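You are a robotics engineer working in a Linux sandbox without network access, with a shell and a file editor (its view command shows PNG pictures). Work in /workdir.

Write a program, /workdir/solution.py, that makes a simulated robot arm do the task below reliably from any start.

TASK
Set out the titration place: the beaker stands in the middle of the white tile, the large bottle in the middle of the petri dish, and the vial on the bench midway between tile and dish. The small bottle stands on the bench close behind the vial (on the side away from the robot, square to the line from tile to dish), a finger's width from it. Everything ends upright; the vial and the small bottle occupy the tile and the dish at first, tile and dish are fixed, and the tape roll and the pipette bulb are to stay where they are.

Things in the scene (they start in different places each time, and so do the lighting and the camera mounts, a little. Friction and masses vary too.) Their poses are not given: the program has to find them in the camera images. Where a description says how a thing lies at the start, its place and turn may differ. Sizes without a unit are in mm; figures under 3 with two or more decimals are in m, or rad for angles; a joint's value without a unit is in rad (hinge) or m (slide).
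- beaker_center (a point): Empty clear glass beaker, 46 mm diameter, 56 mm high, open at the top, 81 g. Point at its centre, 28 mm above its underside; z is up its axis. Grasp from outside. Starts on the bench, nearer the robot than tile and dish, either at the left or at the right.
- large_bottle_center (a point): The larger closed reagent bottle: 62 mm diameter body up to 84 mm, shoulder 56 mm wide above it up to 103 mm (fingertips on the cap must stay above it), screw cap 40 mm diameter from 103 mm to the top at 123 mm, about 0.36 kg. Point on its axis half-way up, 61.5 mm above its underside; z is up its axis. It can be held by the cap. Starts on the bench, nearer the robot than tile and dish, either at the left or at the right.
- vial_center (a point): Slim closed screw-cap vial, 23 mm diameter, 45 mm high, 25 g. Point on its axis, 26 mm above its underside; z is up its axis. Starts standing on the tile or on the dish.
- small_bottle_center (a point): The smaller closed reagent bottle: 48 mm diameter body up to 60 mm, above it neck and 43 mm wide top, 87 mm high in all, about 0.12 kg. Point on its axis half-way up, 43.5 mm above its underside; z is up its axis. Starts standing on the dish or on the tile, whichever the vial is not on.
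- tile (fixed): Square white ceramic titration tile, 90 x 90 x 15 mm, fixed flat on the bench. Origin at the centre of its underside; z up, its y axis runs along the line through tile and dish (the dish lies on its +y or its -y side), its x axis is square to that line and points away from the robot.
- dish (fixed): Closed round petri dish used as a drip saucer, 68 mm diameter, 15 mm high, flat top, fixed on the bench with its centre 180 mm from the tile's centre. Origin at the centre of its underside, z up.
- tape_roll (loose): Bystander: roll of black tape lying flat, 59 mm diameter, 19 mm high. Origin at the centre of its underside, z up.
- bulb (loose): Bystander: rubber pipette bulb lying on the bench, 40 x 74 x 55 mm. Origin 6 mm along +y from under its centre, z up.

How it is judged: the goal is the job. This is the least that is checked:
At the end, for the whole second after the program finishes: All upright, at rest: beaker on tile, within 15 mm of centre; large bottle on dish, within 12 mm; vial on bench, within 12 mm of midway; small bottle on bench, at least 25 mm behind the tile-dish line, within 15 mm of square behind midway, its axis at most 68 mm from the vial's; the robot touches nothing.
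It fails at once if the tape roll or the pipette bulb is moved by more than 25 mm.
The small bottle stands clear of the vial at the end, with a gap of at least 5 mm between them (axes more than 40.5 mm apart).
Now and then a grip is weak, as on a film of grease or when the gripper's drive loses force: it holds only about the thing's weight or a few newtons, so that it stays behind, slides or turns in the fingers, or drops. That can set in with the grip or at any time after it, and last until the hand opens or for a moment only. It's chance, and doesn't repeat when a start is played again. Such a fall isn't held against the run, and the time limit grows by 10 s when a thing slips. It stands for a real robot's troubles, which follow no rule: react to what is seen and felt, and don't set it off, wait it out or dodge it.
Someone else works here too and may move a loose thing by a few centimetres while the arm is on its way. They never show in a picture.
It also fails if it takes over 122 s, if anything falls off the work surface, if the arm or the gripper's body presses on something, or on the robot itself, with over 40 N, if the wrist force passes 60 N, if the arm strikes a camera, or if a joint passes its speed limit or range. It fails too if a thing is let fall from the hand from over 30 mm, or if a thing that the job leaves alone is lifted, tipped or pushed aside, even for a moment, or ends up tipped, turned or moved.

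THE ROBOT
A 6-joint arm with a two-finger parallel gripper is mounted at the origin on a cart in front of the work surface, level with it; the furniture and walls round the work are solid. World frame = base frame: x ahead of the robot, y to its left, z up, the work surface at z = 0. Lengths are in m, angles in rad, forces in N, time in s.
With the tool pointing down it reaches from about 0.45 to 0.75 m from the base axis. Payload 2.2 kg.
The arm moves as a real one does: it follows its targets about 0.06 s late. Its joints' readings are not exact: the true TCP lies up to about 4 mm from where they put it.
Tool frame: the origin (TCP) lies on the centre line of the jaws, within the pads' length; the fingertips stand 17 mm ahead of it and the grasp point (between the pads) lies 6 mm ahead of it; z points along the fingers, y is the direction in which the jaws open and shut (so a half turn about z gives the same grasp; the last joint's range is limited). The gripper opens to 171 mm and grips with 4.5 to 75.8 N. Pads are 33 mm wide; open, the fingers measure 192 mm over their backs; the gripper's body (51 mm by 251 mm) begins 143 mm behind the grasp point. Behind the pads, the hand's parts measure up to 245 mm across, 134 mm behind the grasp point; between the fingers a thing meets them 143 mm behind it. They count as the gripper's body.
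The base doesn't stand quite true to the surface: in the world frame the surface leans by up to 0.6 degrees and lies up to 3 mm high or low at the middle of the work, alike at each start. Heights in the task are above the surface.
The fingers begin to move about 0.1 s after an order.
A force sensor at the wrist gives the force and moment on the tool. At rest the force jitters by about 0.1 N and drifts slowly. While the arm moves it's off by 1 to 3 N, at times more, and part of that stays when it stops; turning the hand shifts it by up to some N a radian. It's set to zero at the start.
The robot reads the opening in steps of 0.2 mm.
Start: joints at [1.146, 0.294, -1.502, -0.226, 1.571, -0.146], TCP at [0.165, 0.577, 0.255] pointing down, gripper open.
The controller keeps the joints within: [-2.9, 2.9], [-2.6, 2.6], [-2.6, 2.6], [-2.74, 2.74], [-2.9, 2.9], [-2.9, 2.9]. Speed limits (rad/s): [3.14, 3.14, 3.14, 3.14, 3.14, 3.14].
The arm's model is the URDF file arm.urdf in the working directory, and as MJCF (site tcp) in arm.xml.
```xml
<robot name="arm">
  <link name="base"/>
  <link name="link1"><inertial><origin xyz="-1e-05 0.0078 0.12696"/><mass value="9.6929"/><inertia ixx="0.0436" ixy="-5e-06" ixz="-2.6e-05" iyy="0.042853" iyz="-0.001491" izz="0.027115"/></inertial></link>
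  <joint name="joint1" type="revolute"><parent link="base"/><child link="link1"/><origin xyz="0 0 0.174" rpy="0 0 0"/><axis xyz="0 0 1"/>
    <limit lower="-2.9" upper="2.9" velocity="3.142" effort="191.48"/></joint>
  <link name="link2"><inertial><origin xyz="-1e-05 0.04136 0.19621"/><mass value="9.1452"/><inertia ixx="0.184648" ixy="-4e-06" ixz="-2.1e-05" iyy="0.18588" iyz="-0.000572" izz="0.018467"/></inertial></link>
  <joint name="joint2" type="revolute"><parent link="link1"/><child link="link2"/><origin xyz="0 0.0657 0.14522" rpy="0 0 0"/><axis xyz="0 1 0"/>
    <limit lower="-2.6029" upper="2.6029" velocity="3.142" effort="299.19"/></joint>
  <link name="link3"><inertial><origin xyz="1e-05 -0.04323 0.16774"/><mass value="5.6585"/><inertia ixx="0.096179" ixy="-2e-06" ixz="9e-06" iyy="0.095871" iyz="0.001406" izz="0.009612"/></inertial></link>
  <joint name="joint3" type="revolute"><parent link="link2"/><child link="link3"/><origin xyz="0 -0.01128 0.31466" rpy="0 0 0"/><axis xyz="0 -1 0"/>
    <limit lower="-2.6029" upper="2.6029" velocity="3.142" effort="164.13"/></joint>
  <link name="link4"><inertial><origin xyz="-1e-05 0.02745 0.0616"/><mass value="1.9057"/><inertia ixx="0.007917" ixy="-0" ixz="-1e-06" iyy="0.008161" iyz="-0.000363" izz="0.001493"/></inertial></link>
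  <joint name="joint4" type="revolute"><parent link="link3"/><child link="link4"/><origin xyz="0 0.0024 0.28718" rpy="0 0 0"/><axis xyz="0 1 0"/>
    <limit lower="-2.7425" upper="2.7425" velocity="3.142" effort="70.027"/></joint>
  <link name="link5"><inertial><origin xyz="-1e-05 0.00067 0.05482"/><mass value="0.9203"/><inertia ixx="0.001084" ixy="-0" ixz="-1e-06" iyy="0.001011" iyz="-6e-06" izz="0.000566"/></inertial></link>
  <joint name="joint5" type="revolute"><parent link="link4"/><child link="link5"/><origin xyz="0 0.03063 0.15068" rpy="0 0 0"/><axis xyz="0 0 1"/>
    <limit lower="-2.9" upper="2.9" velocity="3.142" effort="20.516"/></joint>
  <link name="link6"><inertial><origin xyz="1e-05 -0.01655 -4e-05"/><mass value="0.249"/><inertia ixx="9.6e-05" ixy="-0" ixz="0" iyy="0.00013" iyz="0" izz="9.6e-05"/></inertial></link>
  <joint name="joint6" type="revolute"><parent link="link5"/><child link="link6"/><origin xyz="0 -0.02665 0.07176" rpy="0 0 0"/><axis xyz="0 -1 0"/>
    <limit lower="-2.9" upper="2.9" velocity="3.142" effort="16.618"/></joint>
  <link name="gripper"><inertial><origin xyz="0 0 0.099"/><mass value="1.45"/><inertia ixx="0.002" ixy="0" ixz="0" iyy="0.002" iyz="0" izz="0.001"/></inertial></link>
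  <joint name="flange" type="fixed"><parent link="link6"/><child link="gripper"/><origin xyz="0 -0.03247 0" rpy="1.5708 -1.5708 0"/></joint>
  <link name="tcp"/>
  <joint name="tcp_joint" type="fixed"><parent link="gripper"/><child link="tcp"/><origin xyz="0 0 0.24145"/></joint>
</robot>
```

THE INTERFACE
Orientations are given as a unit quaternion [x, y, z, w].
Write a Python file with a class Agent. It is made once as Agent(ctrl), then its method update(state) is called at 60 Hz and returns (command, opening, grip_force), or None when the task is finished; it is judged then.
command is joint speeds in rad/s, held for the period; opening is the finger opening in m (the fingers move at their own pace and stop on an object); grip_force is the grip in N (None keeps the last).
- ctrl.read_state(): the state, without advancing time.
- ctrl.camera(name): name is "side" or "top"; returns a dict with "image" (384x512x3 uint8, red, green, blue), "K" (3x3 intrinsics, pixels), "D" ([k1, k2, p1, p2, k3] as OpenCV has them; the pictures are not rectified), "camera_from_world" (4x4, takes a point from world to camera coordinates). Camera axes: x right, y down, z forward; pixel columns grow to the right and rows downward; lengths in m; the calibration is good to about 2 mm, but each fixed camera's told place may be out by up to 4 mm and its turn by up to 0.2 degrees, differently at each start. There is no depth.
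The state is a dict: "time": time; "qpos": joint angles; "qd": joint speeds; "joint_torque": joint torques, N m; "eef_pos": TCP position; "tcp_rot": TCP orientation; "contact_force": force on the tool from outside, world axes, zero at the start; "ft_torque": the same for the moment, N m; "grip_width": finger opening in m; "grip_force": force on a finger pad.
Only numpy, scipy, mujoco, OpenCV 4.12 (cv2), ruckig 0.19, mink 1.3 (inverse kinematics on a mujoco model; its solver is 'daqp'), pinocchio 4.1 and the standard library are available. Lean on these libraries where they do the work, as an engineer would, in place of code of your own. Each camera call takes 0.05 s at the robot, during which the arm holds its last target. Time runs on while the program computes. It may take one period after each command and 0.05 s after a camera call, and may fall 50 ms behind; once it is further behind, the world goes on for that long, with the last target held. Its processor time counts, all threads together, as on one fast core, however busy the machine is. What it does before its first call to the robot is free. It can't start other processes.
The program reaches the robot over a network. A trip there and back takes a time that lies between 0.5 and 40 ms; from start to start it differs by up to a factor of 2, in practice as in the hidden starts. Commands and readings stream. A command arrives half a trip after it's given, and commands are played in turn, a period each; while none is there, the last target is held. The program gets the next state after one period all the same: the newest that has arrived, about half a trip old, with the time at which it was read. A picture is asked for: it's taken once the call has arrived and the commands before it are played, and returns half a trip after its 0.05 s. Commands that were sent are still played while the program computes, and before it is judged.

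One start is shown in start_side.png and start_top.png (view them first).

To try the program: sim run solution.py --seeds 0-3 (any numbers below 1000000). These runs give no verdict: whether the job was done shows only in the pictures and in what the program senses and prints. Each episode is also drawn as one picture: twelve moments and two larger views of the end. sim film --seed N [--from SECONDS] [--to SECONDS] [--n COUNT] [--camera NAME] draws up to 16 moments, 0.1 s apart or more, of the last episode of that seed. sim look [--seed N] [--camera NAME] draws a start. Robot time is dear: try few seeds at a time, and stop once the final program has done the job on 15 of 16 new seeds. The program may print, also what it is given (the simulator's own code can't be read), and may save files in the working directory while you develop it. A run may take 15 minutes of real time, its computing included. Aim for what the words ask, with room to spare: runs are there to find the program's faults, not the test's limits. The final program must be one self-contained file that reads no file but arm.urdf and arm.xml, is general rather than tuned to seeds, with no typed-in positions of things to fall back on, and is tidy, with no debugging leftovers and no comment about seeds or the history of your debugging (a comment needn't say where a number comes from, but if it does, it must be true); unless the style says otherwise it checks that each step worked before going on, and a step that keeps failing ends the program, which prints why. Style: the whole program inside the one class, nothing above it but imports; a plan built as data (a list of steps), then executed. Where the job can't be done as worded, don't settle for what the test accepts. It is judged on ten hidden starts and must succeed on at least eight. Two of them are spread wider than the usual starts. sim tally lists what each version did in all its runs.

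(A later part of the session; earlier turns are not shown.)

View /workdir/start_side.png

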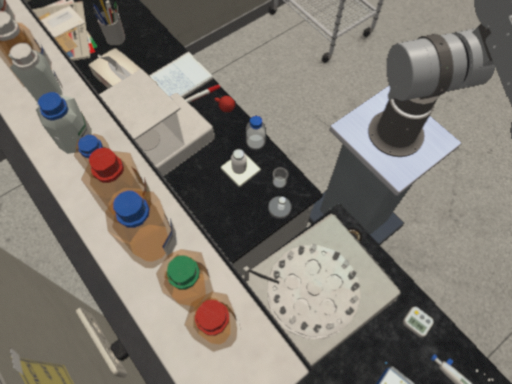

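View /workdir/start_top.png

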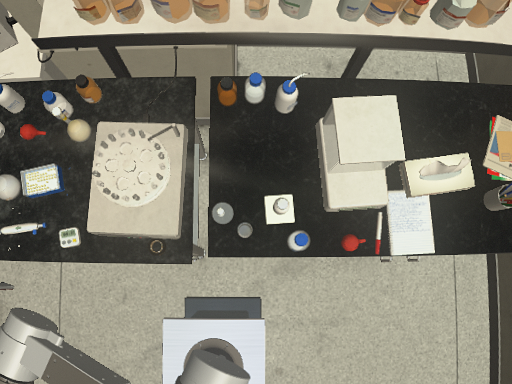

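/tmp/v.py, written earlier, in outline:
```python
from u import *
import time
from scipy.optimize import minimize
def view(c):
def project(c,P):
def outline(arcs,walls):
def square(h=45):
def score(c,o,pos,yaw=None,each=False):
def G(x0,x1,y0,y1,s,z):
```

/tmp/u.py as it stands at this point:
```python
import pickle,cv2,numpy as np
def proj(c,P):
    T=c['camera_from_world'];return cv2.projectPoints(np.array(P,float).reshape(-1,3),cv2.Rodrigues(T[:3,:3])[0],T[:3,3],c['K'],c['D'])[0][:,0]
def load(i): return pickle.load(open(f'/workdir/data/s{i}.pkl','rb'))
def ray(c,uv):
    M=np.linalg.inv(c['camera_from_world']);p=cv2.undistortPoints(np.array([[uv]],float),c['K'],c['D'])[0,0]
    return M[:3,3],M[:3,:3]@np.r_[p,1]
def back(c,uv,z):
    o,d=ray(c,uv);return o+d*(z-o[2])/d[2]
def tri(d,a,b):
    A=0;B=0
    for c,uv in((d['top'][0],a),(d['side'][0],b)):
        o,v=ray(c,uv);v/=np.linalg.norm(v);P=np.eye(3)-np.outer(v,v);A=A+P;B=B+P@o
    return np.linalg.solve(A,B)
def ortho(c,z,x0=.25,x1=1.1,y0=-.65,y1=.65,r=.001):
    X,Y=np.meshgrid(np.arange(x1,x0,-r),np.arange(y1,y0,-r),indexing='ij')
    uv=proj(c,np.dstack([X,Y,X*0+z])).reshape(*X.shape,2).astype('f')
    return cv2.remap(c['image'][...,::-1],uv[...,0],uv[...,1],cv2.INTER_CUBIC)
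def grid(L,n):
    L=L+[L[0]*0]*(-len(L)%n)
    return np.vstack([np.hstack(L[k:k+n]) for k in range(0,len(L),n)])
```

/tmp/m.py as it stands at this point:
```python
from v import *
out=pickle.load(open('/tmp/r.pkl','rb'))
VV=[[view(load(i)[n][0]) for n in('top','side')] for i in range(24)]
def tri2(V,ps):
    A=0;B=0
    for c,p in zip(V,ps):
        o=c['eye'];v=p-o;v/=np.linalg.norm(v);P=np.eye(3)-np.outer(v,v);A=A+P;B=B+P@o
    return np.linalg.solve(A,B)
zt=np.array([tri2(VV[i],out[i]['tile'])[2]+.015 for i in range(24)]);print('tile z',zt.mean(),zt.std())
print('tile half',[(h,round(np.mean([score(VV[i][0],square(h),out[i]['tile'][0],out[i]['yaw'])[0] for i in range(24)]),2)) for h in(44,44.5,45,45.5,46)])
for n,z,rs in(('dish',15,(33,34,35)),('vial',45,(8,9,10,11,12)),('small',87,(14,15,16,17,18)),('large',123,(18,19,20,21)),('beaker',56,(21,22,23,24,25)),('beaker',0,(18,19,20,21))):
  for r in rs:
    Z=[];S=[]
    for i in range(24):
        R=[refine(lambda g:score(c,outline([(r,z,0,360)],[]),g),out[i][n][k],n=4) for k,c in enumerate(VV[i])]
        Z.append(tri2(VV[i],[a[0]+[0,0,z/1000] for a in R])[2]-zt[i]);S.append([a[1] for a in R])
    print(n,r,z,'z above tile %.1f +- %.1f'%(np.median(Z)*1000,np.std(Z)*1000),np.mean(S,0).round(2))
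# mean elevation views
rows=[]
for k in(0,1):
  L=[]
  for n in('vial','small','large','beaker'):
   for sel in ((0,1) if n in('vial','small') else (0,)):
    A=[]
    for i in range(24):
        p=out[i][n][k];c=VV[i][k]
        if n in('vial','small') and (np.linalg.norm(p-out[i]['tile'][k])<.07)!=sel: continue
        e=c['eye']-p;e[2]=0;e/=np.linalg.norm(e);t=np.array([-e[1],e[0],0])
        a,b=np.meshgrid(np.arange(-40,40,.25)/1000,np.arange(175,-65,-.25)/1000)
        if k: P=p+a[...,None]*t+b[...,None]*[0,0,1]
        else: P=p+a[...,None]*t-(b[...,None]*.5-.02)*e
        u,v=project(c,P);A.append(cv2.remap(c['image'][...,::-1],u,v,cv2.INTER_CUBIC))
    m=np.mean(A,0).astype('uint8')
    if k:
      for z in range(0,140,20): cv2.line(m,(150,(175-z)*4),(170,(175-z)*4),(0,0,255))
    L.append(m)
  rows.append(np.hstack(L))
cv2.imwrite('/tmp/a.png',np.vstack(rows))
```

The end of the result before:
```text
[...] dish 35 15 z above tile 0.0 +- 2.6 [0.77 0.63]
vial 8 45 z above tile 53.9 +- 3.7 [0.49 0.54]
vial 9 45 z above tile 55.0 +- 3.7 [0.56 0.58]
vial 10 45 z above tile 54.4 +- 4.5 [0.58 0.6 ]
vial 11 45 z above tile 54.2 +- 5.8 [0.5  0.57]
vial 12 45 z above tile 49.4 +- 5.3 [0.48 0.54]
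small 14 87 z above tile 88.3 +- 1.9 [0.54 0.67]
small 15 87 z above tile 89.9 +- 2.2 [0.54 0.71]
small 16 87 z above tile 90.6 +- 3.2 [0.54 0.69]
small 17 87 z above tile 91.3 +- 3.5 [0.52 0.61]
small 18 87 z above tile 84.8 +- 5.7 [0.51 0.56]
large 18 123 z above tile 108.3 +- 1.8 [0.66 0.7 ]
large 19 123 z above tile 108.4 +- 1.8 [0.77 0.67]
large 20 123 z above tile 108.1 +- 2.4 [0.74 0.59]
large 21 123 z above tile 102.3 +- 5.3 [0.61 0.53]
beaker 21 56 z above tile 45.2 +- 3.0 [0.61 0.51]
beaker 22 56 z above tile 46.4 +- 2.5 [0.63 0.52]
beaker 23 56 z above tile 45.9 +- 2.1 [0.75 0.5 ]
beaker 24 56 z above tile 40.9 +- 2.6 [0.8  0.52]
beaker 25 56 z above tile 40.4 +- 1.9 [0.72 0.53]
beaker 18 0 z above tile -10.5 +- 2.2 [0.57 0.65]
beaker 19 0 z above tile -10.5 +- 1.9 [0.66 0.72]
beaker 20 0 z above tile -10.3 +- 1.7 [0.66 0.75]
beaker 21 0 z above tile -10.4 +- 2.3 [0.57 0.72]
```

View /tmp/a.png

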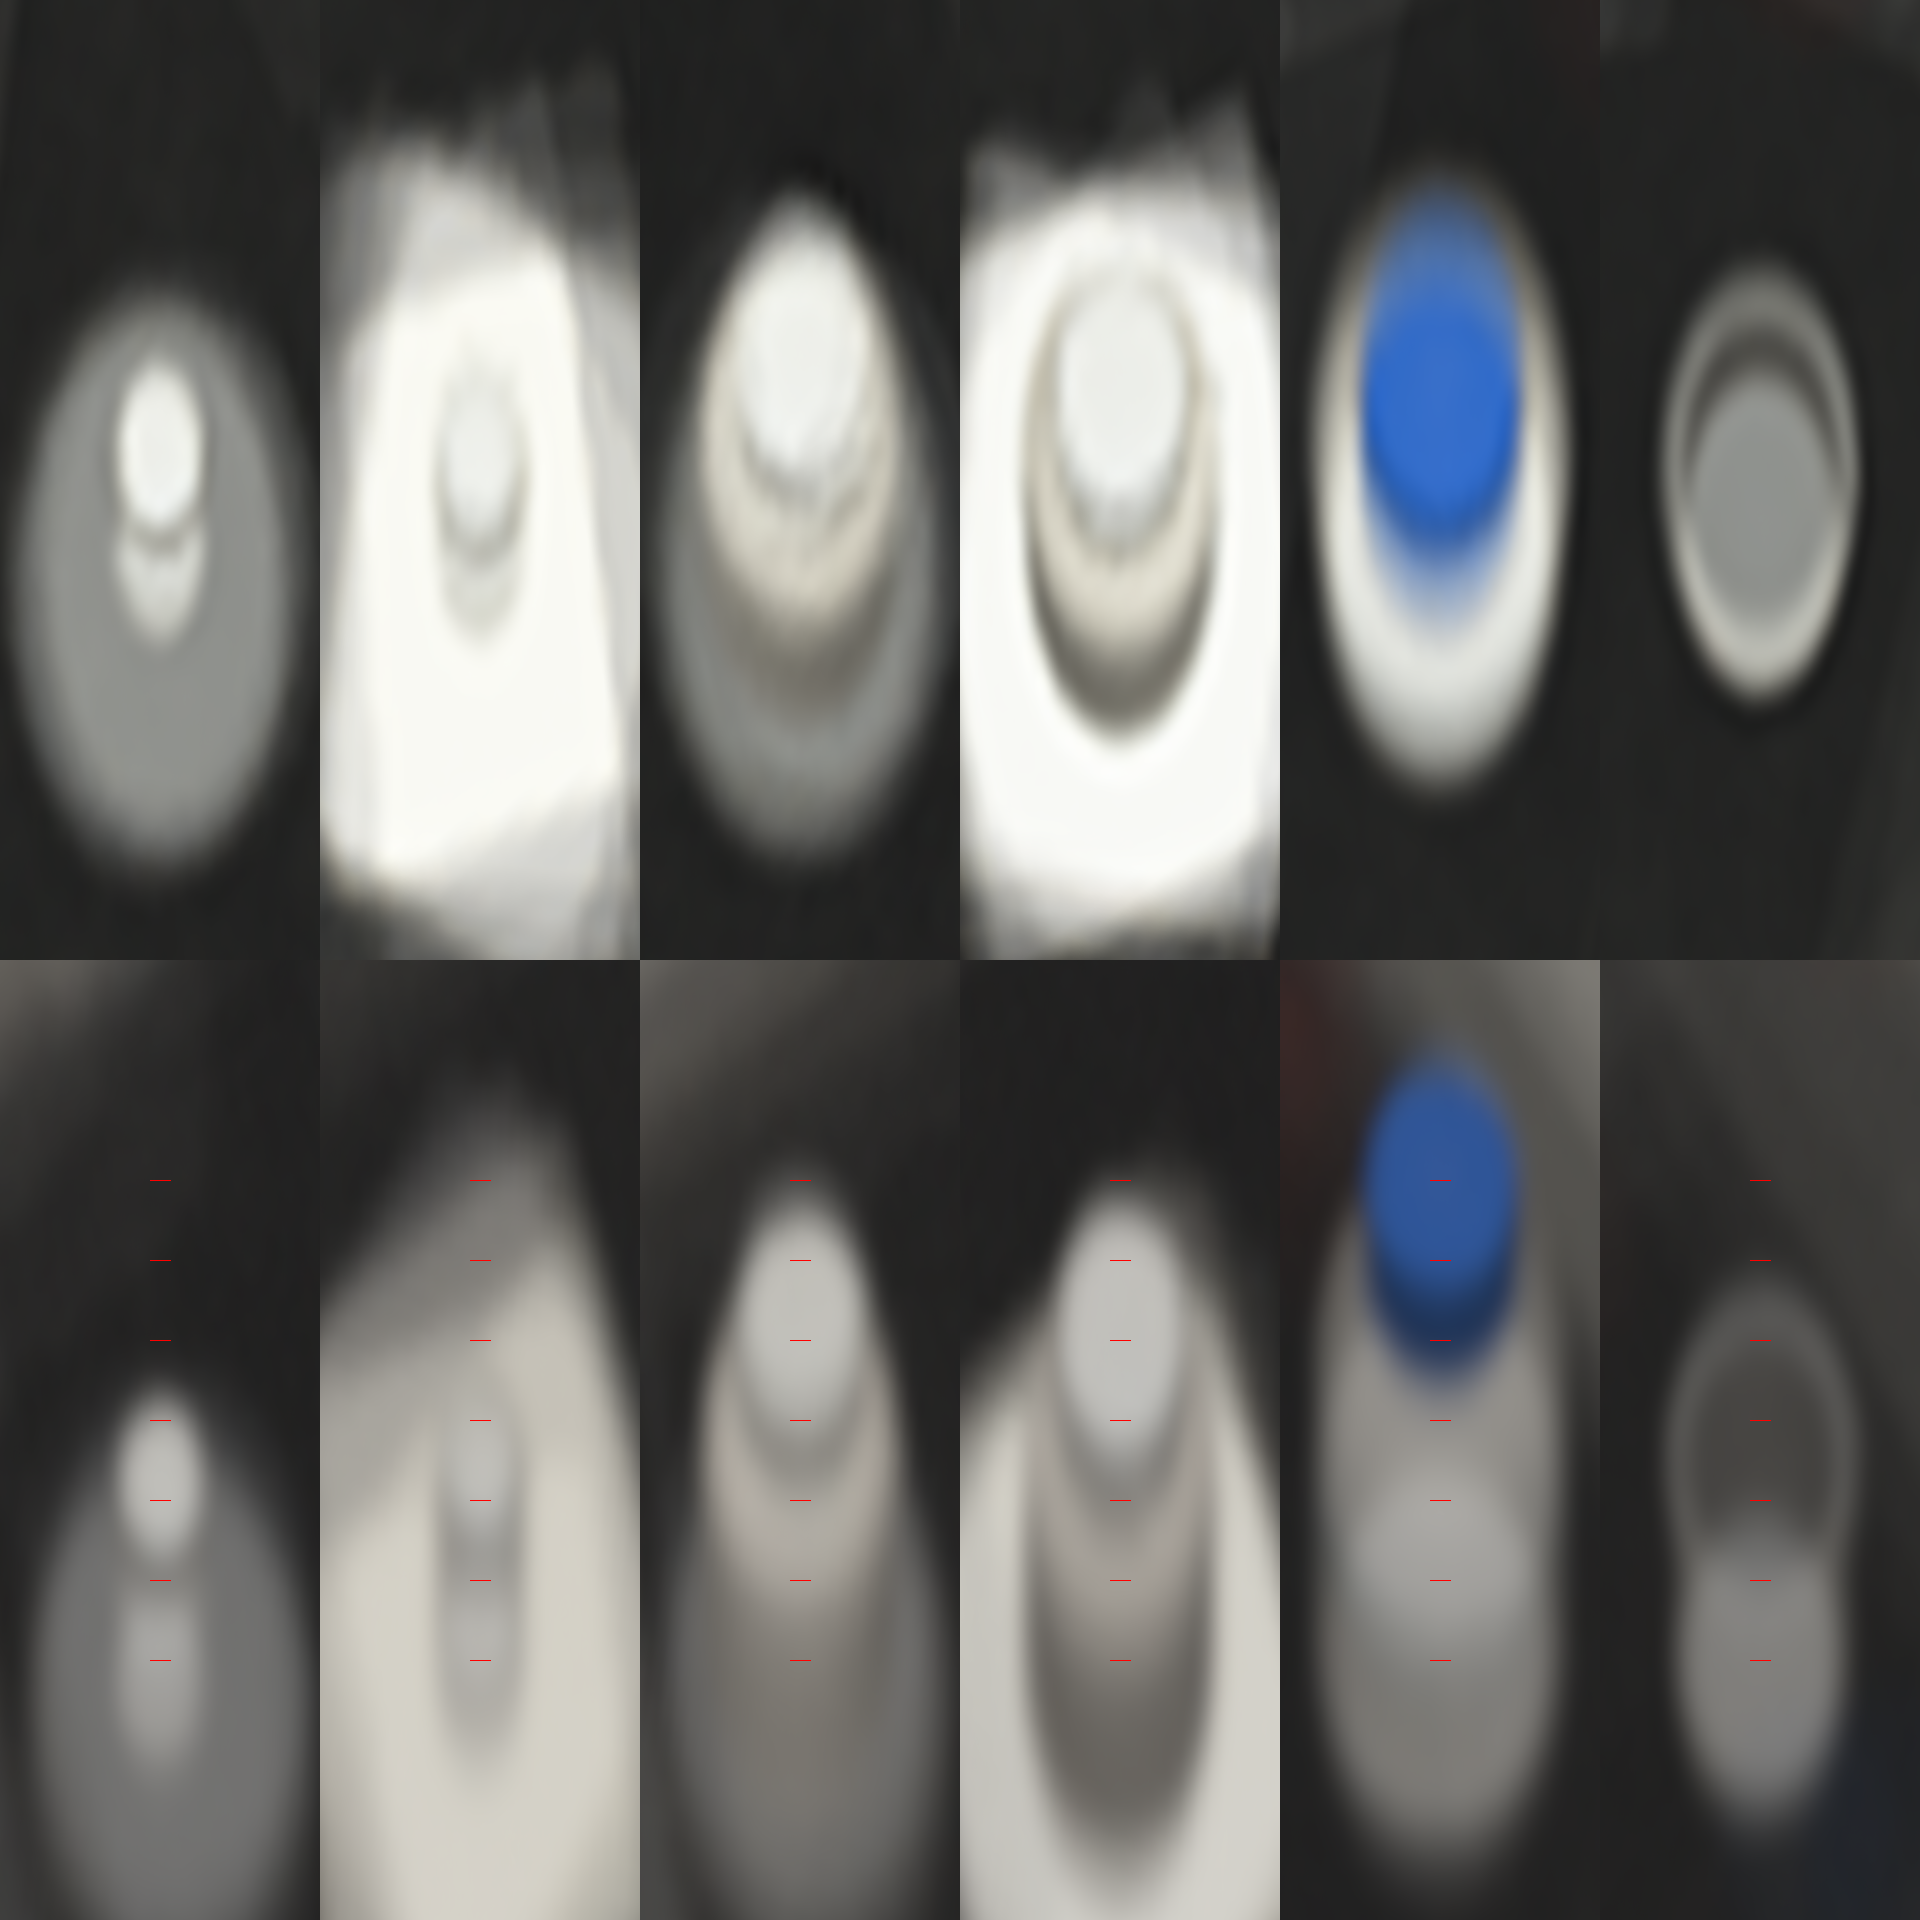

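```bash
cd /workdir; cat >> /tmp/v.py <<'E'
SH={'dish':([(34.3,13,0,360)],[]),
'vial':([(10,52,0,360),(11,2,-90,90)],[(11,0,45)]),
'small':([(15.5,87,0,360),(24,58,60,125),(24,58,-125,-60),(24,1,-90,90)],[(24,0,58)]),
'large':([(19.5,122,90,270),(19.5,106,-90,90),(31,80,90,125),(31,80,-125,-90),(30,2,-90,90)],[(31,0,80)]),
'beaker':([(24,55,0,360),(20,2,0,360)],[(21,0,50)])}
E
sed -i 's/s\*0+15/s*0+13/g' /tmp/v.py
cat > /tmp/m.py <<'E'
from v import *
out=pickle.load(open('/tmp/r.pkl','rb'));D={n:[] for n in SH};O=[]
for i in range(24):
    d=load(i);V=[view(d[n][0]) for n in('top','side')]
    R=[refine(lambda g:score(c,square(),g,out[i]['yaw']),out[i]['tile'][k])[0] for k,c in enumerate(V)];off=R[1]-R[0];O.append(off)
    for n in SH:
        o=outline(*SH[n]);g=G(.36,.78,-.38,.02,.003,.015 if n in('vial','small') else 0)
        v=(score(V[0],o,g)+score(V[1],o,g+off))/2;p=g[v.argmax()];sec=v[np.linalg.norm(g-p,axis=1)>.015].max()
        R=[refine(lambda g:score(c,o,g),p+k*off) for k,c in enumerate(V)]
        D[n].append([v.max(),v.max()-sec,R[0][1],R[1][1],*((R[1][0]-R[0][0]-off)[:2]*1000),*((R[0][0]-out[i][n][0])[:2]*1000)])
np.set_printoptions(suppress=True,precision=2)
print(np.mean(O,0),np.std(O,0)*1000)
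for n in D: a=np.array(D[n]);print(n,'\n mean',a.mean(0),'\n min ',a.min(0),'\n max ',a.max(0))
E
python /tmp/m.py
```

```text
[0. 0. 0.] [4.75 3.77 0.  ]
dish 
 mean [ 0.67  0.21  0.79  0.63  0.04  0.48  0.51 -0.15] 
 min  [ 0.48  0.05  0.61  0.37 -1.7  -1.6   0.3  -0.4 ] 
 max  [0.79 0.37 0.88 0.82 2.7  4.   0.9  0.3 ]
vial 
 mean [ 0.52  0.27  0.56  0.59 -1.4  -0.52 -1.06  0.25] 
 min  [ 0.36  0.09  0.39  0.36 -3.   -1.7  -2.   -1.9 ] 
 max  [0.66 0.41 0.71 0.69 1.   1.   3.   1.3 ]
small 
 mean [ 0.55  0.14  0.57  0.62 -1.78 -0.6  -0.5  -0.35] 
 min  [ 0.49  0.06  0.51  0.52 -3.6  -1.9  -1.9  -6.  ] 
 max  [0.61 0.21 0.65 0.69 0.6  2.   6.7  1.9 ]
large 
 mean [ 0.7   0.35  0.71  0.72  0.13 -0.21 -1.21  0.82] 
 min  [ 0.65  0.25  0.65  0.66 -1.   -1.4  -4.3  -1.3 ] 
 max  [0.76 0.48 0.77 0.79 2.6  2.   1.   3.4 ]
beaker 
 mean [ 0.62  0.27  0.71  0.62  0.79 -0.54 -0.13  0.19] 
 min  [ 0.56  0.13  0.67  0.49 -1.1  -2.4  -0.4  -0.2 ] 
 max  [0.69 0.37 0.73 0.68 2.9  1.7  0.3  0.4 ]
```

```bash
cd /workdir; cat > solution.py <<'E'
import itertools

import cv2
import mink
import mujoco
import numpy as np
import ruckig


class Agent:
    """Sets out the titration place: look, move one thing, look again, until the plan holds.

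    A pose is (x, y, height of the fingertips, direction of the jaws), with the tool pointing down.
    Actions are generators that yield one arm command per period.
    """

    # ---------------------------------------------------------------- the job

    PLAN = [
        {"thing": "vial", "place": "midway"},
        {"thing": "small bottle", "place": "behind vial"},
        {"thing": "beaker", "place": "tile"},
        {"thing": "large bottle", "place": "dish"},
    ]
    FINGER_WIDTH = 0.018
    TOLERANCE = 0.006   # a thing further than this from its place is moved again
    MAX_TRIES = 5
    TIME_LIMIT = 122.0
    STEP_TIME = 17.0    # a step is only begun if this much time is left

    # radius, height; where the fingertips hold it, how wide it is there, how hard and how fast.
    # The outline is what the cameras see of it, in mm: arcs (radius, height, from, to; degrees
    # from the side that faces the camera) and the two edges of its wall (radius, height).
    THINGS = {
        "vial": dict(
            radius=0.0115, height=0.052, tips=0.027, width=0.023, force=20.0, speed=0.08,
            arcs=[(10, 52, 0, 360), (11, 2, -90, 90)], wall=(11, 45)),
        "small bottle": dict(
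            radius=0.024, height=0.087, tips=0.068, width=0.043, force=25.0, speed=0.12,
            arcs=[(15.5, 87, 0, 360), (24, 58, 60, 125), (24, 58, -125, -60), (24, 1, -90, 90)],
            wall=(24, 58)),
        "beaker": dict(
            radius=0.023, height=0.056, tips=0.037, width=0.046, force=20.0, speed=0.14,
            arcs=[(24, 55, 0, 360), (20, 2, 0, 360)], wall=(21, 50)),
        "large bottle": dict(
            radius=0.031, height=0.123, tips=0.1085, width=0.040, force=40.0, speed=0.14,
            arcs=[(19.5, 122, 90, 270), (19.5, 106, -90, 90), (31, 80, 90, 125),
                  (31, 80, -125, -90), (30, 2, -90, 90)], wall=(31, 80)),
    }
    TILE_HALF, DISH_RADIUS, PLATE_HEIGHT, PLATE_SPACING = 0.045, 0.034, 0.015, 0.180
    BULB_HEIGHT = 0.055

    # ---------------------------------------------------------------- the cell

    BENCH = np.array([[0.345, -0.42], [0.79, 0.02]])  # corners of the part that is searched
    # Keep-out zones as (x, y, half length, half width, corner radius, height).
    FURNITURE = np.array([
        [0.640, -0.440, 0.150, 0.108, 0.0, 0.075],    # balance
        [0.690, -0.440, 0.105, 0.100, 0.0, 0.245],    # its draught shield
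        [0.585, 0.240, 0.180, 0.140, 0.0, 0.105],     # carousel's base
        [0.600, 0.240, 0.0, 0.0, 0.125, 0.170],       # carousel
        [0.700, 0.115, 0.0, 0.0, 0.020, 0.190],       # its post
        [0.880, -0.140, 0.060, 0.140, 0.0, 0.200],    # bottles at the back
    ])
    SHELF_X = 0.68      # further out the wrist is near the shelf and must stay below cruise height
    CRUISE = 0.165      # fingertips above every loose thing
    CARRY = 0.038       # underside of a carried thing: low, so that it stays upright if it drops
    PARK = np.array([0.34, 0.17, 0.22, -0.5])         # out of both cameras' way

    PERIOD = 1 / 60
    TIP_AHEAD = 0.017
    FINGER_GAP = 0.016  # between each open pad and the thing
    MIN_SCORE = 0.27    # of an outline match; 1 is perfect

    class Stop(Exception):
        """The job cannot go on."""

    def __init__(self, ctrl):
        cv2.setNumThreads(1)
        self.ctrl = ctrl
        model = mujoco.MjModel.from_xml_path("arm.xml")
        self.arm = mink.Configuration(model)
        self.tcp_task = mink.FrameTask("tcp", "site", position_cost=1.0, orientation_cost=0.5)
        self.limits = [mink.ConfigurationLimit(model, min_distance_from_limits=0.03),
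                       mink.VelocityLimit(model, {f"joint{i}": 2.4 for i in range(1, 7)})]
        self.outlines = {name: self.round_outline(thing["arcs"], thing["wall"])
                         for name, thing in self.THINGS.items()}
        self.view_offset = {"top": np.zeros(2), "side": np.zeros(2)}
        self.hand_offset = np.zeros(2)  # from where the cameras put a point to where the arm does
        self.tile = self.dish = self.behind = self.bulb = None
        self.seen, self.side_score = {}, {}

        self.state = ctrl.read_state()
        self.arm.update(np.array(self.state["qpos"]))
        tcp = self.arm.get_transform_frame_to_world("tcp", "site").as_matrix()
        self.pose = np.r_[tcp[:3, 3] - [0, 0, self.TIP_AHEAD], np.arctan2(tcp[1, 1], tcp[0, 1])]
        self.opening, self.grip_force = self.state["grip_width"], 20.0
        self.job = self.run()

    def update(self, state):
        self.state = state
        command = next(self.job, None)
        return None if command is None else (command, self.opening, self.grip_force)

    def say(self, text):
        print(f"{self.state['time']:6.1f} s  {text}")

    # ---------------------------------------------------------------- executing the plan

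    def run(self):
        try:
            yield from self.move(self.PARK)
            yield from self.wait(0.2)
            self.find_fixtures()
            yield from self.survey()
            tries = {step["thing"]: 0 for step in self.PLAN}
            while step := self.next_step():
                name = step["thing"]
                if tries[name] == self.MAX_TRIES:
                    raise self.Stop(f"the {name} is not in place after {tries[name]} tries")
                if self.state["time"] > self.TIME_LIMIT - self.STEP_TIME:
                    raise self.Stop(f"no time is left to move the {name}")
                tries[name] += 1
                yield from self.execute(step, first_try=tries[name] == 1)
            self.say("done: " + ", ".join(
                f"{step['thing']} {1000 * self.miss(step):.1f} mm off" for step in self.PLAN))
        except self.Stop as reason:
            self.say(f"stopped: {reason}")

    def goal(self, step):
        """Where the step's thing is to stand."""
        midway = (self.tile + self.dish) / 2
        if step["place"] != "behind vial":
            return {"midway": midway, "tile": self.tile, "dish": self.dish}[step["place"]]
        distance = (self.THINGS["vial"]["radius"] + self.FINGER_WIDTH
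                    + self.THINGS[step["thing"]]["radius"])
        vial = self.seen["vial"] - midway
        if np.linalg.norm(vial) < self.TOLERANCE:
            distance += vial @ self.behind
        return midway + distance * self.behind

    def miss(self, step):
        return np.linalg.norm(self.seen[step["thing"]] - self.goal(step))

    def next_step(self):
        """The first step that is not yet met and whose place is free; None if all are met."""
        open_steps = [step for step in self.PLAN if self.miss(step) > self.TOLERANCE]
        for step in open_steps:
            name, place = step["thing"], self.goal(step)
            room = self.clearance(np.r_[place, 0.0], self.obstacles(name))
            if room > self.THINGS[name]["radius"] + 0.008:
                return step
        if open_steps:
            raise self.Stop(f"the place of the {open_steps[0]['thing']} is blocked")
        return None

    def execute(self, step, first_try):
        """One try at a step, from the parking pose back to it, and a fresh look at the result."""
        name, place = step["thing"], self.goal(step)
        start = self.seen[name]
        pick, put = self.plan_grasp(name, start, place)
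        route = self.plan_carry(name, pick, put)
        trouble = yield from self.grasp(name, pick, first_try)
        if not trouble:
            trouble = yield from self.carry(name, route, pick, put)
        yield from self.withdraw(name)
        yield from self.survey()
        self.say(f"{name}: {trouble or 'set down'}, {1000 * self.miss(step):.1f} mm from its place")

        # The jaws centre a thing, so its error along them is the error between arm and cameras.
        error = self.seen[name] - place
        if not trouble and np.linalg.norm(error) < 0.014:
            jaws = self.unit(put[3])
            self.hand_offset -= 0.8 * (error @ jaws) * jaws

    # ---------------------------------------------------------------- handling a thing

    def grasp(self, name, pick, first_try):
        """Takes hold of a thing. Returns None, or what went wrong."""
        thing = self.THINGS[name]
        self.opening, self.grip_force = thing["width"] + 2 * self.FINGER_GAP, thing["force"]
        hover = self.at_height(pick, pick[2] - thing["tips"] + thing["height"] + 0.018)
        yield from self.move(self.overhead(pick))
        if (yield from self.move(hover, speed=0.15, until=self.pushed(12.0))):
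            return "met something on the way down"
        yield from self.wait(0.15)
        if self.has_moved(name, first_try):
            return "no longer where it was"
        if (yield from self.move(pick, speed=0.04, until=self.pushed(6.0))):
            return "the fingers landed on something"
        yield from self.wait(0.1)
        if self.has_moved(name, False):
            return "no longer where it was"
        yield from self.close(thing["width"])
        if abs(self.state["grip_width"] - thing["width"]) > 0.007:
            return f"the fingers closed to {1000 * self.state['grip_width']:.0f} mm"
        return None

    def carry(self, name, route, pick, put):
        """Carries the held thing along the route and sets it down. Returns None, or what went wrong."""
        thing = self.THINGS[name]
        width = self.state["grip_width"]

        def lost():
            return self.state["grip_width"] < width - 0.008

        for index, pose in enumerate(route):
            pushed = self.pushed(12.0)
            speed = thing["speed"] if index else 0.06
            if (yield from self.move(pose, speed, 0.5, until=lambda: lost() or pushed())):
                break
        else:
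            yield from self.set_down(put, lost)
            return "slipped from the fingers" if lost() else None

        yield from self.wait(0.3)
        if lost():
            return "slipped from the fingers"
        for pose in reversed(route[:index]):
            yield from self.move(pose, thing["speed"], 0.5, until=lost)
        yield from self.set_down(pick, lost)
        return "bumped into something and was put back"

    def set_down(self, pose, lost):
        """Lowers the held thing until it is felt to stand; it may have slid down in the fingers."""
        near = self.at_height(pose, min(self.pose[2], pose[2] + 0.024))
        if (yield from self.move(near, speed=0.06, until=lost)):
            return
        pushed = self.pushed(4.0, upward=True)
        below = self.at_height(pose, pose[2] - 0.005)
        yield from self.move(below, speed=0.018, until=lambda: lost() or pushed())
        yield from self.wait(0.1)

    def close(self, width):
        """Closes the fingers, gently until they are on the thing, and waits for them to rest."""
        while self.opening > width - 0.006:
            self.opening -= 0.06 * self.PERIOD
            yield np.zeros(6)
        self.opening = 0.0
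        yield from self.fingers_at_rest()

    def withdraw(self, name):
        """Opens the fingers, rises clear of the thing and goes back to the parking pose."""
        thing = self.THINGS[name]
        if self.opening < thing["width"] < 2 * self.state["grip_width"]:
            self.opening = thing["width"] + 2 * self.FINGER_GAP
            yield from self.fingers_at_rest()
        clear = self.support(self.pose[:2]) + thing["height"] + 0.015
        if self.pose[2] < clear:
            yield from self.move(self.at_height(self.pose, clear), speed=0.1)
        yield from self.move(self.overhead(self.pose))
        yield from self.move(self.PARK)
        yield from self.wait(0.15)

    def fingers_at_rest(self):
        yield from self.wait(0.25)
        for _ in range(15):
            width = self.state["grip_width"]
            yield from self.wait(0.1)
            if abs(self.state["grip_width"] - width) < 0.0005:
                return

    # ---------------------------------------------------------------- moving

    def wait(self, seconds):
        for _ in range(round(seconds / self.PERIOD)):
            yield np.zeros(6)

    def move(self, target, speed=0.45, acceleration=1.2, until=None):
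        """Moves in a straight line. Brakes as soon as until() holds, and returns whether it did."""
        start, travel = self.pose, target - self.pose
        length = max(np.linalg.norm(travel[:3]), abs(travel[3]) * speed / 1.5)
        if length < 1e-4:
            return False
        generator = ruckig.Ruckig(1, self.PERIOD)
        now, out = ruckig.InputParameter(1), ruckig.OutputParameter(1)
        now.target_position = [length]
        now.max_velocity, now.max_acceleration = [speed], [acceleration]
        now.max_jerk = [8 * acceleration]
        stopped, result = False, ruckig.Result.Working
        while result == ruckig.Result.Working:
            if until and not stopped and until():
                stopped = True
                now.control_interface = ruckig.ControlInterface.Velocity
                now.max_acceleration, now.max_jerk = [2.0], [60.0]
            result = generator.update(now, out)
            out.pass_to_input(now)
            self.pose = start + travel * out.new_position[0] / length
            yield self.joint_speeds()
        return stopped

    def joint_speeds(self):
        """The command that takes the arm's target to self.pose within one period."""
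        x, y, z, angle = self.pose
        jaws, down = np.r_[self.unit(angle), 0.0], np.array([0.0, 0.0, -1.0])
        rotation = mink.SO3.from_matrix(np.column_stack([np.cross(jaws, down), jaws, down]))
        self.tcp_task.set_target(mink.SE3.from_rotation_and_translation(
            rotation, np.array([x, y, z + self.TIP_AHEAD])))
        speeds = mink.solve_ik(self.arm, [self.tcp_task], self.PERIOD, "daqp",
                               damping=1e-5, limits=self.limits)
        self.arm.integrate_inplace(speeds, self.PERIOD)
        return speeds

    def pushed(self, limit, upward=False):
        """A test for a rise in wrist force, against a baseline that follows the sensor's drift."""
        baseline = np.array(self.state["contact_force"], float)

        def test():
            rise = self.state["contact_force"] - baseline
            baseline[:] += 0.02 * rise
            return (rise[2] if upward else np.linalg.norm(rise)) > limit
        return test

    def overhead(self, pose):
        return np.array([min(pose[0], self.SHELF_X), pose[1], self.CRUISE, pose[3]])

    @staticmethod
    def at_height(pose, height):
        return np.array([pose[0], pose[1], height, pose[3]])

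    @staticmethod
    def unit(angle):
        return np.array([np.cos(angle), np.sin(angle)])

    # ---------------------------------------------------------------- keeping clear

    def support(self, xy):
        """Height of what a thing at xy stands on."""
        axes = np.array([self.behind, [-self.behind[1], self.behind[0]]])
        on_tile = np.abs((xy - self.tile) @ axes.T).max(-1) < self.TILE_HALF
        on_dish = np.linalg.norm(xy - self.dish, axis=-1) < self.DISH_RADIUS
        return self.PLATE_HEIGHT * (on_tile | on_dish)

    def obstacles(self, moved):
        """Everything but the moved thing, in the form of FURNITURE."""
        things = [[*xy, 0, 0, self.THINGS[name]["radius"],
                   self.support(xy) + self.THINGS[name]["height"]]
                  for name, xy in self.seen.items() if name != moved]
        bulb = [[*xy, 0, 0, 0.003, self.BULB_HEIGHT] for xy in self.bulb]
        return np.vstack([self.FURNITURE, *things, *bulb])

    @staticmethod
    def clearance(points, obstacles):
        """Distance from each point to the nearest obstacle, sideways or above it."""
        x, y, z = np.moveaxis(points[..., None, :], -1, 0)
        ox, oy, length, width, radius, height = obstacles.T
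        sideways = np.hypot(np.maximum(abs(x - ox) - length, 0), np.maximum(abs(y - oy) - width, 0))
        return np.maximum(sideways - radius, z - height).min(-1)

    def hand_clearance(self, poses, opening, obstacles):
        """Least distance from the fingers and the gripper's body to an obstacle, for each pose."""
        fingers = [(opening / 2 + back, side, up)
                   for back, up in ((0.0105, 0.0), (0.018, 0.04), (0.027, 0.085))
                   for side in (-0.0165, 0.0, 0.0165)]
        body = [(along, side, 0.145) for along in (0.06, 0.126) for side in (-0.026, 0.026)]
        half = np.array(fingers + body)
        along, side, up = np.vstack([half, half * [-1, 1, 1]]).T
        x, y, z, angle = poses.T[..., None]
        points = np.stack([x + along * np.cos(angle) - side * np.sin(angle),
                           y + along * np.sin(angle) + side * np.cos(angle), z + up], -1)
        return self.clearance(points, obstacles).min(-1)

    def plan_grasp(self, name, start, place):
        """Poses for picking and putting: room for the hand, and a clear view for the side camera."""
        thing, obstacles = self.THINGS[name], self.obstacles(name)
        angles = np.radians(np.arange(-180, 15, 5))
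        poses, costs = [], []
        for xy in (start, place):
            point = np.r_[xy + self.hand_offset, self.support(xy) + thing["tips"]]
            options = np.column_stack([np.tile(point, (len(angles), 1)), angles])
            room = self.hand_clearance(options, thing["width"] + 2 * self.FINGER_GAP, obstacles)
            poses.append(options)
            costs.append((np.maximum(0.03 - room, 0) / 0.01) ** 2)
        sight = self.side_eye[:2] - start
        in_view = np.cos(angles - np.arctan2(sight[1], sight[0])) ** 2
        cost = ((costs[0] + 1.5 * in_view + 0.1 * abs(angles - self.PARK[3]))[:, None]
                + costs[1] + 0.6 * abs(angles[:, None] - angles))
        first, second = np.unravel_index(cost.argmin(), cost.shape)
        return poses[0][first], poses[1][second]

    def plan_carry(self, name, pick, put):
        """Waypoints from above the pick to above the put: round the other things, or else over them."""
        thing, obstacles = self.THINGS[name], self.obstacles(name)
        start, end = (self.at_height(pose, self.CARRY + thing["tips"]) for pose in (pick, put))
        travel = end - start
        aside = np.array([-travel[1], travel[0], 0, 0]) / np.linalg.norm(travel[:2])
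        detours = itertools.product(((0.15,), (0.5,), (0.85,), (0.1, 0.9)), np.linspace(-0.14, 0.14, 14))
        routes = [[start, end]] + [
            [start, *(start + share * travel + offset * aside for share in shares), end]
            for shares, offset in detours]

        def rate(route):
            legs = list(itertools.pairwise(route))
            lengths = [np.linalg.norm((b - a)[:2]) for a, b in legs]
            poses = np.vstack([np.linspace(a, b, 2 + int(length / 0.012))
                               for (a, b), length in zip(legs, lengths)])
            underside = poses[:, :3] - [0, 0, thing["tips"] + 0.04]
            room = np.minimum(self.clearance(underside, obstacles) - thing["radius"],
                              self.hand_clearance(poses, thing["width"], obstacles))
            inside = np.minimum(poses[:, :2] - self.BENCH[0], self.BENCH[1] - poses[:, :2]).min(1)
            tight = np.maximum(0.025 - room, 0) ** 2 + np.maximum(0.05 - inside, 0) ** 2
            blocked = room.min() < min(0.010, room[0] - 0.001, room[-1] - 0.001)
            return blocked, sum(lengths) + 0.03 * len(legs) + 150 * tight.sum()

        ratings = []
        for route in routes:
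            ratings.append(rate(route))
            if not ratings[0][0] and ratings[0][1] < np.linalg.norm(travel[:2]) + 0.06:
                break
        blocked, _ = best = min(ratings)
        if not blocked:
            return routes[ratings.index(best)]
        return [self.at_height(pose, self.CRUISE + thing["tips"] - 0.015) for pose in (pick, put)]

    # ---------------------------------------------------------------- seeing

    def look(self, camera):
        """A picture with its edges as a field of doubled angles, whatever their contrast."""
        view = dict(self.ctrl.camera(camera), offset=self.view_offset[camera])
        view["eye"] = np.linalg.inv(view["camera_from_world"])[:3, 3]
        image = cv2.resize(view["image"].astype(np.float32), None, fx=2, fy=2,
                           interpolation=cv2.INTER_CUBIC)
        image = cv2.GaussianBlur(image, (0, 0), 0.8)
        gx, gy = cv2.Sobel(image, -1, 1, 0, scale=0.25), cv2.Sobel(image, -1, 0, 1, scale=0.25)
        xx, yy, xy = (cv2.transform(product, np.full((1, 3), 1 / 3))
                      for product in (gx * gx, gy * gy, gx * gy))
        strength = np.sqrt(xx + yy) + 1e-3
        scale = 1 / (strength * (cv2.dilate(strength, np.ones((5, 5))) + 4))
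        view["edges"] = cv2.merge([(xx - yy) * scale, 2 * xy * scale])
        return view

    @staticmethod
    def project(view, x, y, z):
        """Pixel columns and rows of world points."""
        cx, cy, cz = (a * x + b * y + (c * z + d)
                      for a, b, c, d in view["camera_from_world"][:3].tolist())
        u, v = cx / cz, cy / cz
        k1, k2, p1, p2, k3 = np.ravel(view["D"]).tolist()
        r2 = u * u + v * v
        radial = 1 + r2 * (k1 + r2 * (k2 + r2 * k3)) + 2 * (p1 * v + p2 * u)
        (fx, _, u0), (_, fy, v0) = view["K"][:2].tolist()
        return fx * (u * radial + p2 * r2) + u0, fy * (v * radial + p1 * r2) + v0

    @staticmethod
    def round_outline(arcs, wall=(0, 0)):
        """Short strokes along the outline of a round thing, as (start or end, xyz, stroke), in m."""
        strokes = []
        for radius, z, first, last in arcs:
            count = max(3, int(np.radians(last - first) * radius / 3.5))
            for angle in np.radians(first + (np.arange(count) + 0.5) / count * (last - first)):
                cos, sin = np.cos(angle), np.sin(angle)
                strokes.append([(radius * cos, radius * sin, z),
                                (radius * cos - sin, radius * sin + cos, z)])
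        for y, z in itertools.product((-wall[0], wall[0]), range(5, wall[1], 10)):
            strokes.append([(0, y, z), (0, y, z + 1)])
        return np.array(strokes, np.float32).transpose(1, 2, 0) / 1000

    def tile_outline(self):
        half, z = self.TILE_HALF, self.PLATE_HEIGHT
        strokes = []
        for along, edge in itertools.product(np.linspace(-0.04, 0.04, 12), (-half, half)):
            strokes.append([(along, edge, z), (along + 0.001, edge, z)])
            strokes.append([(edge, along, z), (edge, along + 0.001, z)])
        return np.array(strokes, np.float32).transpose(1, 2, 0)

    def match(self, views, outline, xy, base=0.0, angle=None):
        """How well the views' edges follow the outline at each xy. It faces the camera by default."""
        scores = []
        for view in views:
            x, y = (xy + view["offset"]).T
            turn = np.arctan2(view["eye"][1] - y, view["eye"][0] - x) if angle is None else angle
            x, y, z, cos, sin = (np.asarray(a, np.float32).reshape(-1, 1)
                                 for a in (x, y, base, np.cos(turn), np.sin(turn)))
            (u, v), (u_end, v_end) = (
                self.project(view, x + cos * px - sin * py, y + sin * px + cos * py, z + pz)
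                for px, py, pz in outline)
            du, dv = u_end - u, v_end - v
            edges = cv2.remap(view["edges"], 2 * u + 0.5, 2 * v + 0.5, cv2.INTER_LINEAR)
            along = edges[..., 0] * (dv * dv - du * du) - edges[..., 1] * 2 * du * dv
            scores.append((along / (du * du + dv * dv + 1e-9)).mean(1))
        return np.mean(scores, 0)

    @staticmethod
    def grid(low, high, step):
        axes = (np.arange(a, b + step / 2, step) for a, b in zip(low, high))
        return np.stack(np.meshgrid(*axes), -1).reshape(-1, 2)

    def refine(self, views, outline, xy, reach=0.004, **placement):
        """The best match near xy, as (score, xy)."""
        for half, step in ((reach, 0.001), (0.0009, 0.0003)):
            points = self.grid(xy - half, xy + half, step)
            scores = self.match(views, outline, points, **placement)
            xy = points[scores.argmax()]
        return scores.max(), xy

    def find_fixtures(self):
        """Finds tile and dish, and the offsets that make the two cameras agree on them."""
        top, side = self.look("top"), self.look("side")
        square = self.tile_outline()
        points = self.grid(*self.BENCH, 0.005)
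        angles = np.radians(np.arange(-45, 45, 7.5))
        scores = np.array([self.match([top], square, points, angle=angle) for angle in angles])
        turn, index = np.unravel_index(scores.argmax(), scores.shape)
        fits = [(*self.refine([top], square, points[index], angle=angle), angle)
                for angle in angles[turn] + np.radians(np.arange(-6, 7))]
        score, tile, angle = max(fits, key=lambda fit: fit[0])
        if score < 2 * self.MIN_SCORE:
            raise self.Stop("the tile is not to be seen")

        circle = self.round_outline([(1000 * self.DISH_RADIUS, 1000 * self.PLATE_HEIGHT, 0, 360)])
        guesses = [tile + self.PLATE_SPACING * self.unit(angle + quarter * np.pi / 2)
                   for quarter in (-1, 1)]
        score, dish = max((self.refine([top], circle, guess, reach=0.008) for guess in guesses
                           if np.all((self.BENCH[0] < guess) & (guess < self.BENCH[1]))),
                          key=lambda fit: fit[0], default=(0.0, None))
        if score < self.MIN_SCORE:
            raise self.Stop("the dish is not to be seen")

        shifts = self.grid((-0.02, -0.02), (0.02, 0.02), 0.0007)
        scores = (self.match([side], square, tile + shifts, angle=angle)
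                  + self.match([side], circle, dish + shifts))
        half = shifts[scores.argmax()] / 2
        self.view_offset = {"top": -half, "side": half}
        self.tile, self.dish, self.side_eye = tile + half, dish + half, side["eye"]
        line = (dish - tile) / np.linalg.norm(dish - tile)
        self.behind = np.array([line[1], -line[0]]) * np.sign(line[1])

    def survey(self):
        """Finds all loose things, taking new pictures if one of them is missing."""
        for _ in range(3):
            missing = self.find_things([self.look("top"), self.look("side")])
            yield from self.wait(0.05)
            if not missing:
                return
            yield from self.wait(0.5)
        raise self.Stop(f"the {missing} is not to be seen standing upright")

    def find_things(self, views):
        """Gives each thing its best match, the surest first. Returns the name of one not found."""
        points = self.grid(*self.BENCH, 0.0035)
        points = points[self.clearance(np.c_[points, np.zeros(len(points))], self.FURNITURE) > 0]
        base = self.support(points)
        scores = {name: self.match(views, outline, points, base)
                  for name, outline in self.outlines.items()}
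        for name, xy in self.seen.items():
            scores[name] -= 0.15 * np.minimum(np.linalg.norm(points - xy, axis=1) / 0.3, 1)
        for name, xy in self.seen.items():
            scores[name] += 0.0
        while scores:
            name = max(scores, key=lambda other: scores[other].max())
            best = scores.pop(name).argmax()
            outline = self.outlines[name]
            score, xy = self.refine(views, outline, points[best], base=base[best])
            if score < self.MIN_SCORE:
                return name
            self.seen[name] = xy
            self.side_score[name] = self.refine(views[1:], outline, xy, base=base[best])[0]
            for other in scores:
                taken = self.THINGS[name]["radius"] + self.THINGS[other]["radius"] - 0.004
                scores[other][np.linalg.norm(points - xy, axis=1) < taken] = -1
        self.find_bulb(views[0])
        return None

    def find_bulb(self, top):
        """Points along the outline of what is red on the bench."""
        points = self.grid(self.BENCH[0] - 0.05, self.BENCH[1], 0.002)
        shape = (-1, len(np.unique(points[:, 0])))
        u, v = self.project(top, *(points + top["offset"]).T.astype(np.float32), self.BULB_HEIGHT / 2)
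        colours = cv2.remap(top["image"], u.reshape(shape), v.reshape(shape), cv2.INTER_LINEAR)
        red = colours[..., 0] > 1.3 * colours[..., 1:].max(-1) + 15
        contours, _ = cv2.findContours(red.astype(np.uint8), cv2.RETR_EXTERNAL, cv2.CHAIN_APPROX_NONE)
        self.bulb = [points.reshape(*shape, 2)[row, column]
                     for contour in contours for column, row in contour[::5, 0]]

    def has_moved(self, name, strict):
        """Whether the side camera sees the thing elsewhere or, if strict, fails to see it in place."""
        views, outline, xy = [self.look("side")], self.outlines[name], self.seen[name]
        here, _ = self.refine(views, outline, xy, base=self.support(xy))
        points = self.grid(xy - 0.06, xy + 0.06, 0.002)
        for other, place in self.seen.items():
            points = points[np.linalg.norm(points - place, axis=1)
                            > (0.007 if other == name else self.THINGS[other]["radius"] + 0.01)]
        elsewhere = self.match(views, outline, points, self.support(points)).max()
        self.debug = (here, elsewhere, self.side_score[name])
        faded = here < 0.6 * self.side_score[name]
        return faded and (strict or elsewhere > max(here, 0.6 * self.side_score[name]))
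E
python - <<'E'
s=open('/workdir/solution.py').read()
s=s.replace("""        for name, xy in self.seen.items():
            scores[name] += 0.0
""","")
open('/workdir/solution.py','w').write(s)
E
cat > wrap.txt <<'E'


import pickle, time
_Base = Agent
class Agent(_Base):
    def __init__(s, ctrl):
        s.log=[]; s.pics=[]; s.ev=[]
        super().__init__(ctrl)
        i=0
        while True:
            try: open(f'data/r{i}.pkl','xb').close(); break
            except FileExistsError: i+=1
        s.fn=f'data/r{i}.pkl'; print(s.fn)
    def dump(s): pickle.dump((s.log,s.pics,s.ev),open(s.fn,'wb'))
    def look(s,c):
        v=super().look(c); s.pics.append((s.state['time'],c,{k:v[k] for k in v if k!='edges'},dict(s.seen),s.pose)); return v
    def has_moved(s,n,st):
        r=super().has_moved(n,st); s.say(f'   check {n} {r} {np.round(getattr(s,"debug",0),2)}'); return r
    def find_things(s,v):
        t=time.process_time(); old=dict(s.seen); r=super().find_things(v)
        s.say('   seen %s %.2fs '%(r,time.process_time()-t)+' '.join(f'{n[:2]}{np.round(p*1000).astype(int)}{s.side_score[n]:.2f}' for n,p in s.seen.items() if n not in old or np.linalg.norm(p-old[n])>.002)); return r
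    def plan_carry(s,n,a,b):
        t=time.process_time(); r=super().plan_carry(n,a,b); s.say(f'   {n} yaw {np.degrees(a[3]):.0f} {np.degrees(b[3]):.0f} route {len(r)} z {r[0][2]:.3f} {time.process_time()-t:.2f}s off {np.round(s.hand_offset*1000,1)}'); return r
    def set_down(s,p,l):
        w=s.state['grip_width']; t=s.state['time']
        yield from super().set_down(p,l); s.say(f'   down dz {1000*(s.pose[2]-p[2]):.1f} w {w*1000:.1f} F {np.round(s.state["contact_force"],1)}')
    def say(s,t): s.ev.append((s.state['time'],t)); super().say(t)
    def update(s,st):
        try: r=super().update(st)
        except Exception: s.dump(); raise
        s.log.append(np.r_[st['time'],s.pose,st['eef_pos'],st['contact_force'],st['grip_width'],st['grip_force'],s.opening,st['qpos'],s.arm.q,st['ft_torque']])
        if r is None: s.dump()
        return r
E
cat > /tmp/off.py <<'E'
import sys;sys.path.insert(0,'/workdir')
from u import *
from solution import Agent
import time
out=pickle.load(open('/tmp/r.pkl','rb'))
class C:
    def __init__(s,d):s.d=d
    def camera(s,n):return s.d[n][0]
    def read_state(s):return dict(time=0,qpos=[1.146,.294,-1.502,-.22,1.571,-.146],grip_width=.17,contact_force=np.zeros(3))
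for i in range(24):
    a=Agent(C(load(i)));t=time.time();a.find_fixtures();t1=time.time();m=a.find_things([a.look('top'),a.look('side')]);t2=time.time()
    s='%d %s %.2f %.2f err %s bulb %d'%(i,m,t1-t,t2-t1,[round(1000*np.linalg.norm(a.seen[n]-np.mean(out[i][n.split()[0]],0)[:2])) for n in a.THINGS],len(a.bulb))
    while st:=a.next_step():
        n=st['thing'];g=a.goal(st);t=time.time();p,q=a.plan_grasp(n,a.seen[n],g);r=a.plan_carry(n,p,q)
        s+=' |%s %d %d c%s r%d%s %.1f'%(n[:2],np.degrees(p[3]),np.degrees(q[3]),(a.hand_clearance(np.array([p,q]),a.THINGS[n]['width']+.032,a.obstacles(n))*1000).astype(int),len(r),'HIGH' if r[0][2]>.16 else '',time.time()-t);a.seen[n]=g
    print(s)
E
OMP_NUM_THREADS=1 python /tmp/off.py
```

```text
0 None 0.40 0.71 err [2, 1, 1, 1] bulb 20 |vi -25 -25 c[41 39] r2 0.0 |sm -35 -80 c[27 28] r3 0.0 |be -40 -40 c[77 27] r2 0.0 |la -29 -29 c[53 31] r2 0.0
1 None 0.34 0.57 err [3, 1, 2, 2] bulb 20 |vi -20 -20 c[40 28] r2 0.0 |sm -45 -50 c[31 28] r3 0.0 |be -29 -29 c[47 33] r3 0.0 |la -40 -40 c[126  36] r2 0.0
2 None 0.27 0.54 err [1, 1, 1, 1] bulb 20 |vi -29 -29 c[37 44] r2 0.0 |sm -35 -75 c[31 31] r3 0.0 |be -35 -35 c[77 32] r2 0.0 |la -50 -50 c[33 36] r3 0.0
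3 None 0.28 0.59 err [2, 1, 1, 1] bulb 21 |vi -29 -29 c[46 37] r2 0.0 |sm -14 -65 c[27 29] r3 0.0 |be -29 -20 c[96 29] r2 0.0 |la -25 -14 c[33 34] r2 0.0
4 None 0.35 0.65 err [2, 0, 1, 2] bulb 20 |vi -35 -35 c[64 40] r2 0.0 |sm -29 -80 c[34 30] r3 0.0 |be -35 -35 c[55 29] r2HIGH 0.0 |la -29 -29 c[69 34] r2 0.0
5 None 0.32 0.69 err [2, 1, 2, 2] bulb 21 |vi -25 -25 c[42 39] r2 0.0 |sm -45 -80 c[32 30] r3 0.0 |be -25 -25 c[30 57] r2 0.0 |la -45 -45 c[65 36] r3 0.1
6 None 0.33 0.60 err [2, 1, 1, 2] bulb 19 |vi -14 -14 c[35 51] r2 0.0 |sm -45 -70 c[43 30] r3 0.0 |be -35 -25 c[64 30] r2 0.0 |la -29 -20 c[81 29] r2 0.0
7 None 0.36 0.71 err [2, 0, 1, 2] bulb 20 |vi -25 -25 c[31 44] r2 0.0 |sm -40 -75 c[46 30] r3 0.0 |be -29 -29 c[52 30] r2 0.0 |la -25 -25 c[43 32] r2 0.0
8 None 0.33 0.66 err [1, 1, 1, 1] bulb 20 |vi -29 -29 c[49 32] r2 0.0 |sm -14 -59 c[30 32] r3 0.0 |be -25 -14 c[36 28] r4 0.0 |la -25 -14 c[92 32] r2 0.0
9 None 0.31 0.57 err [1, 4, 1, 1] bulb 20 |vi -35 -35 c[53 28] r2 0.0 |sm -5 -55 c[36 28] r3 0.0 |be -25 -14 c[31 28] r2 0.0 |la -35 -10 c[64 27] r3 0.0
10 None 0.29 0.61 err [1, 1, 1, 1] bulb 20 |vi -29 -29 c[82 42] r2 0.0 |sm -40 -75 c[36 28] r3 0.0 |be -35 -35 c[48 40] r2 0.0 |la -35 -35 c[53 36] r3 0.0
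11 None 0.30 0.64 err [2, 1, 1, 1] bulb 20 |vi -35 -35 c[76 36] r2 0.0 |sm -20 -75 c[32 29] r3 0.0 |be -29 -29 c[38 31] r2 0.0 |la -25 -20 c[49 30] r2 0.0
12 None 0.34 0.67 err [1, 1, 1, 1] bulb 20 |vi -14 -14 c[37 43] r2 0.0 |sm -40 -80 c[30 29] r3 0.0 |be -25 -14 c[70 36] r3 0.0 |la -35 -35 c[49 36] r3 0.0
13 None 0.29 0.61 err [2, 1, 1, 2] bulb 19 |vi -55 -119 c[70 25] r2 0.0 |sm -40 -50 c[31 29] r3 0.0 |be -40 -40 c[30 31] r2 0.0 |la -35 -35 c[43 36] r3 0.0
14 None 0.34 0.64 err [2, 1, 1, 1] bulb 21 |vi -25 -25 c[40 34] r2 0.0 |sm -45 -55 c[33 30] r3 0.0 |be -25 -10 c[37 29] r2 0.0 |la -29 -25 c[62 35] r3 0.0
15 None 0.26 0.62 err [1, 6, 1, 2] bulb 20 |vi -35 -35 c[82 40] r2 0.0 |sm -29 -80 c[33 29] r3 0.0 |be -35 -35 c[50 30] r2 0.0 |la -29 -29 c[73 29] r2 0.0
16 None 0.32 0.53 err [1, 1, 2, 1] bulb 20 |vi -29 -29 c[41 41] r2 0.0 |sm -29 -70 c[35 29] r3 0.0 |be -29 -29 c[72 34] r3 0.0 |la -40 -40 c[94 36] r2 0.0
17 None 0.27 0.53 err [2, 1, 1, 2] bulb 19 |vi -25 -25 c[35 43] r2 0.0 |sm -40 -70 c[44 29] r3 0.0 |be -29 -25 c[56 30] r2 0.0 |la -29 -29 c[81 33] r2 0.0
18 None 0.25 0.61 err [2, 1, 1, 1] bulb 20 |vi -14 -14 c[29 56] r2 0.0 |sm -45 -80 c[50 30] r3 0.0 |be -35 -35 c[60 29] r2 0.0 |la -25 -14 c[47 33] r2 0.0
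19 None 0.33 0.68 err [3, 1, 2, 1] bulb 17 |vi 0 0 c[30 48] r2 0.0 |sm -50 -59 c[30 25] r3 0.0 |be -50 -55 c[54 23] r3 0.0 |la -29 0 c[39 31] r3 0.0
20 None 0.32 0.49 err [1, 5, 1, 2] bulb 20 |vi -29 -29 c[71 44] r2 0.0 |sm -40 -80 c[40 30] r3 0.0 |be -35 -35 c[59 29] r2 0.0 |la -35 -35 c[92 44] r2 0.0
21 None 0.33 0.54 err [1, 1, 1, 1] bulb 20 |vi -29 -29 c[40 43] r2 0.0 |sm -180 -125 c[44 27] r3 0.0 |be 0 0 c[35 32] r3 0.0 |la -29 -5 c[121  33] r2 0.0
22 None 0.27 0.50 err [2, 1, 1, 1] bulb 20 |vi -20 -20 c[38 39] r2 0.0 |sm -40 -59 c[36 29] r3 0.0 |be -14 -25 c[29 22] r3 0.1 |la -29 -20 c[46 33] r3 0.0
23 None 0.36 0.63 err [1, 0, 1, 1] bulb 19 |vi -45 -55 c[79 26] r2 0.0 |sm -14 -80 c[35 31] r3 0.0 |be -50 -35 c[29 29] r2 0.0 |la -25 -20 c[54 28] r2 0.0
```

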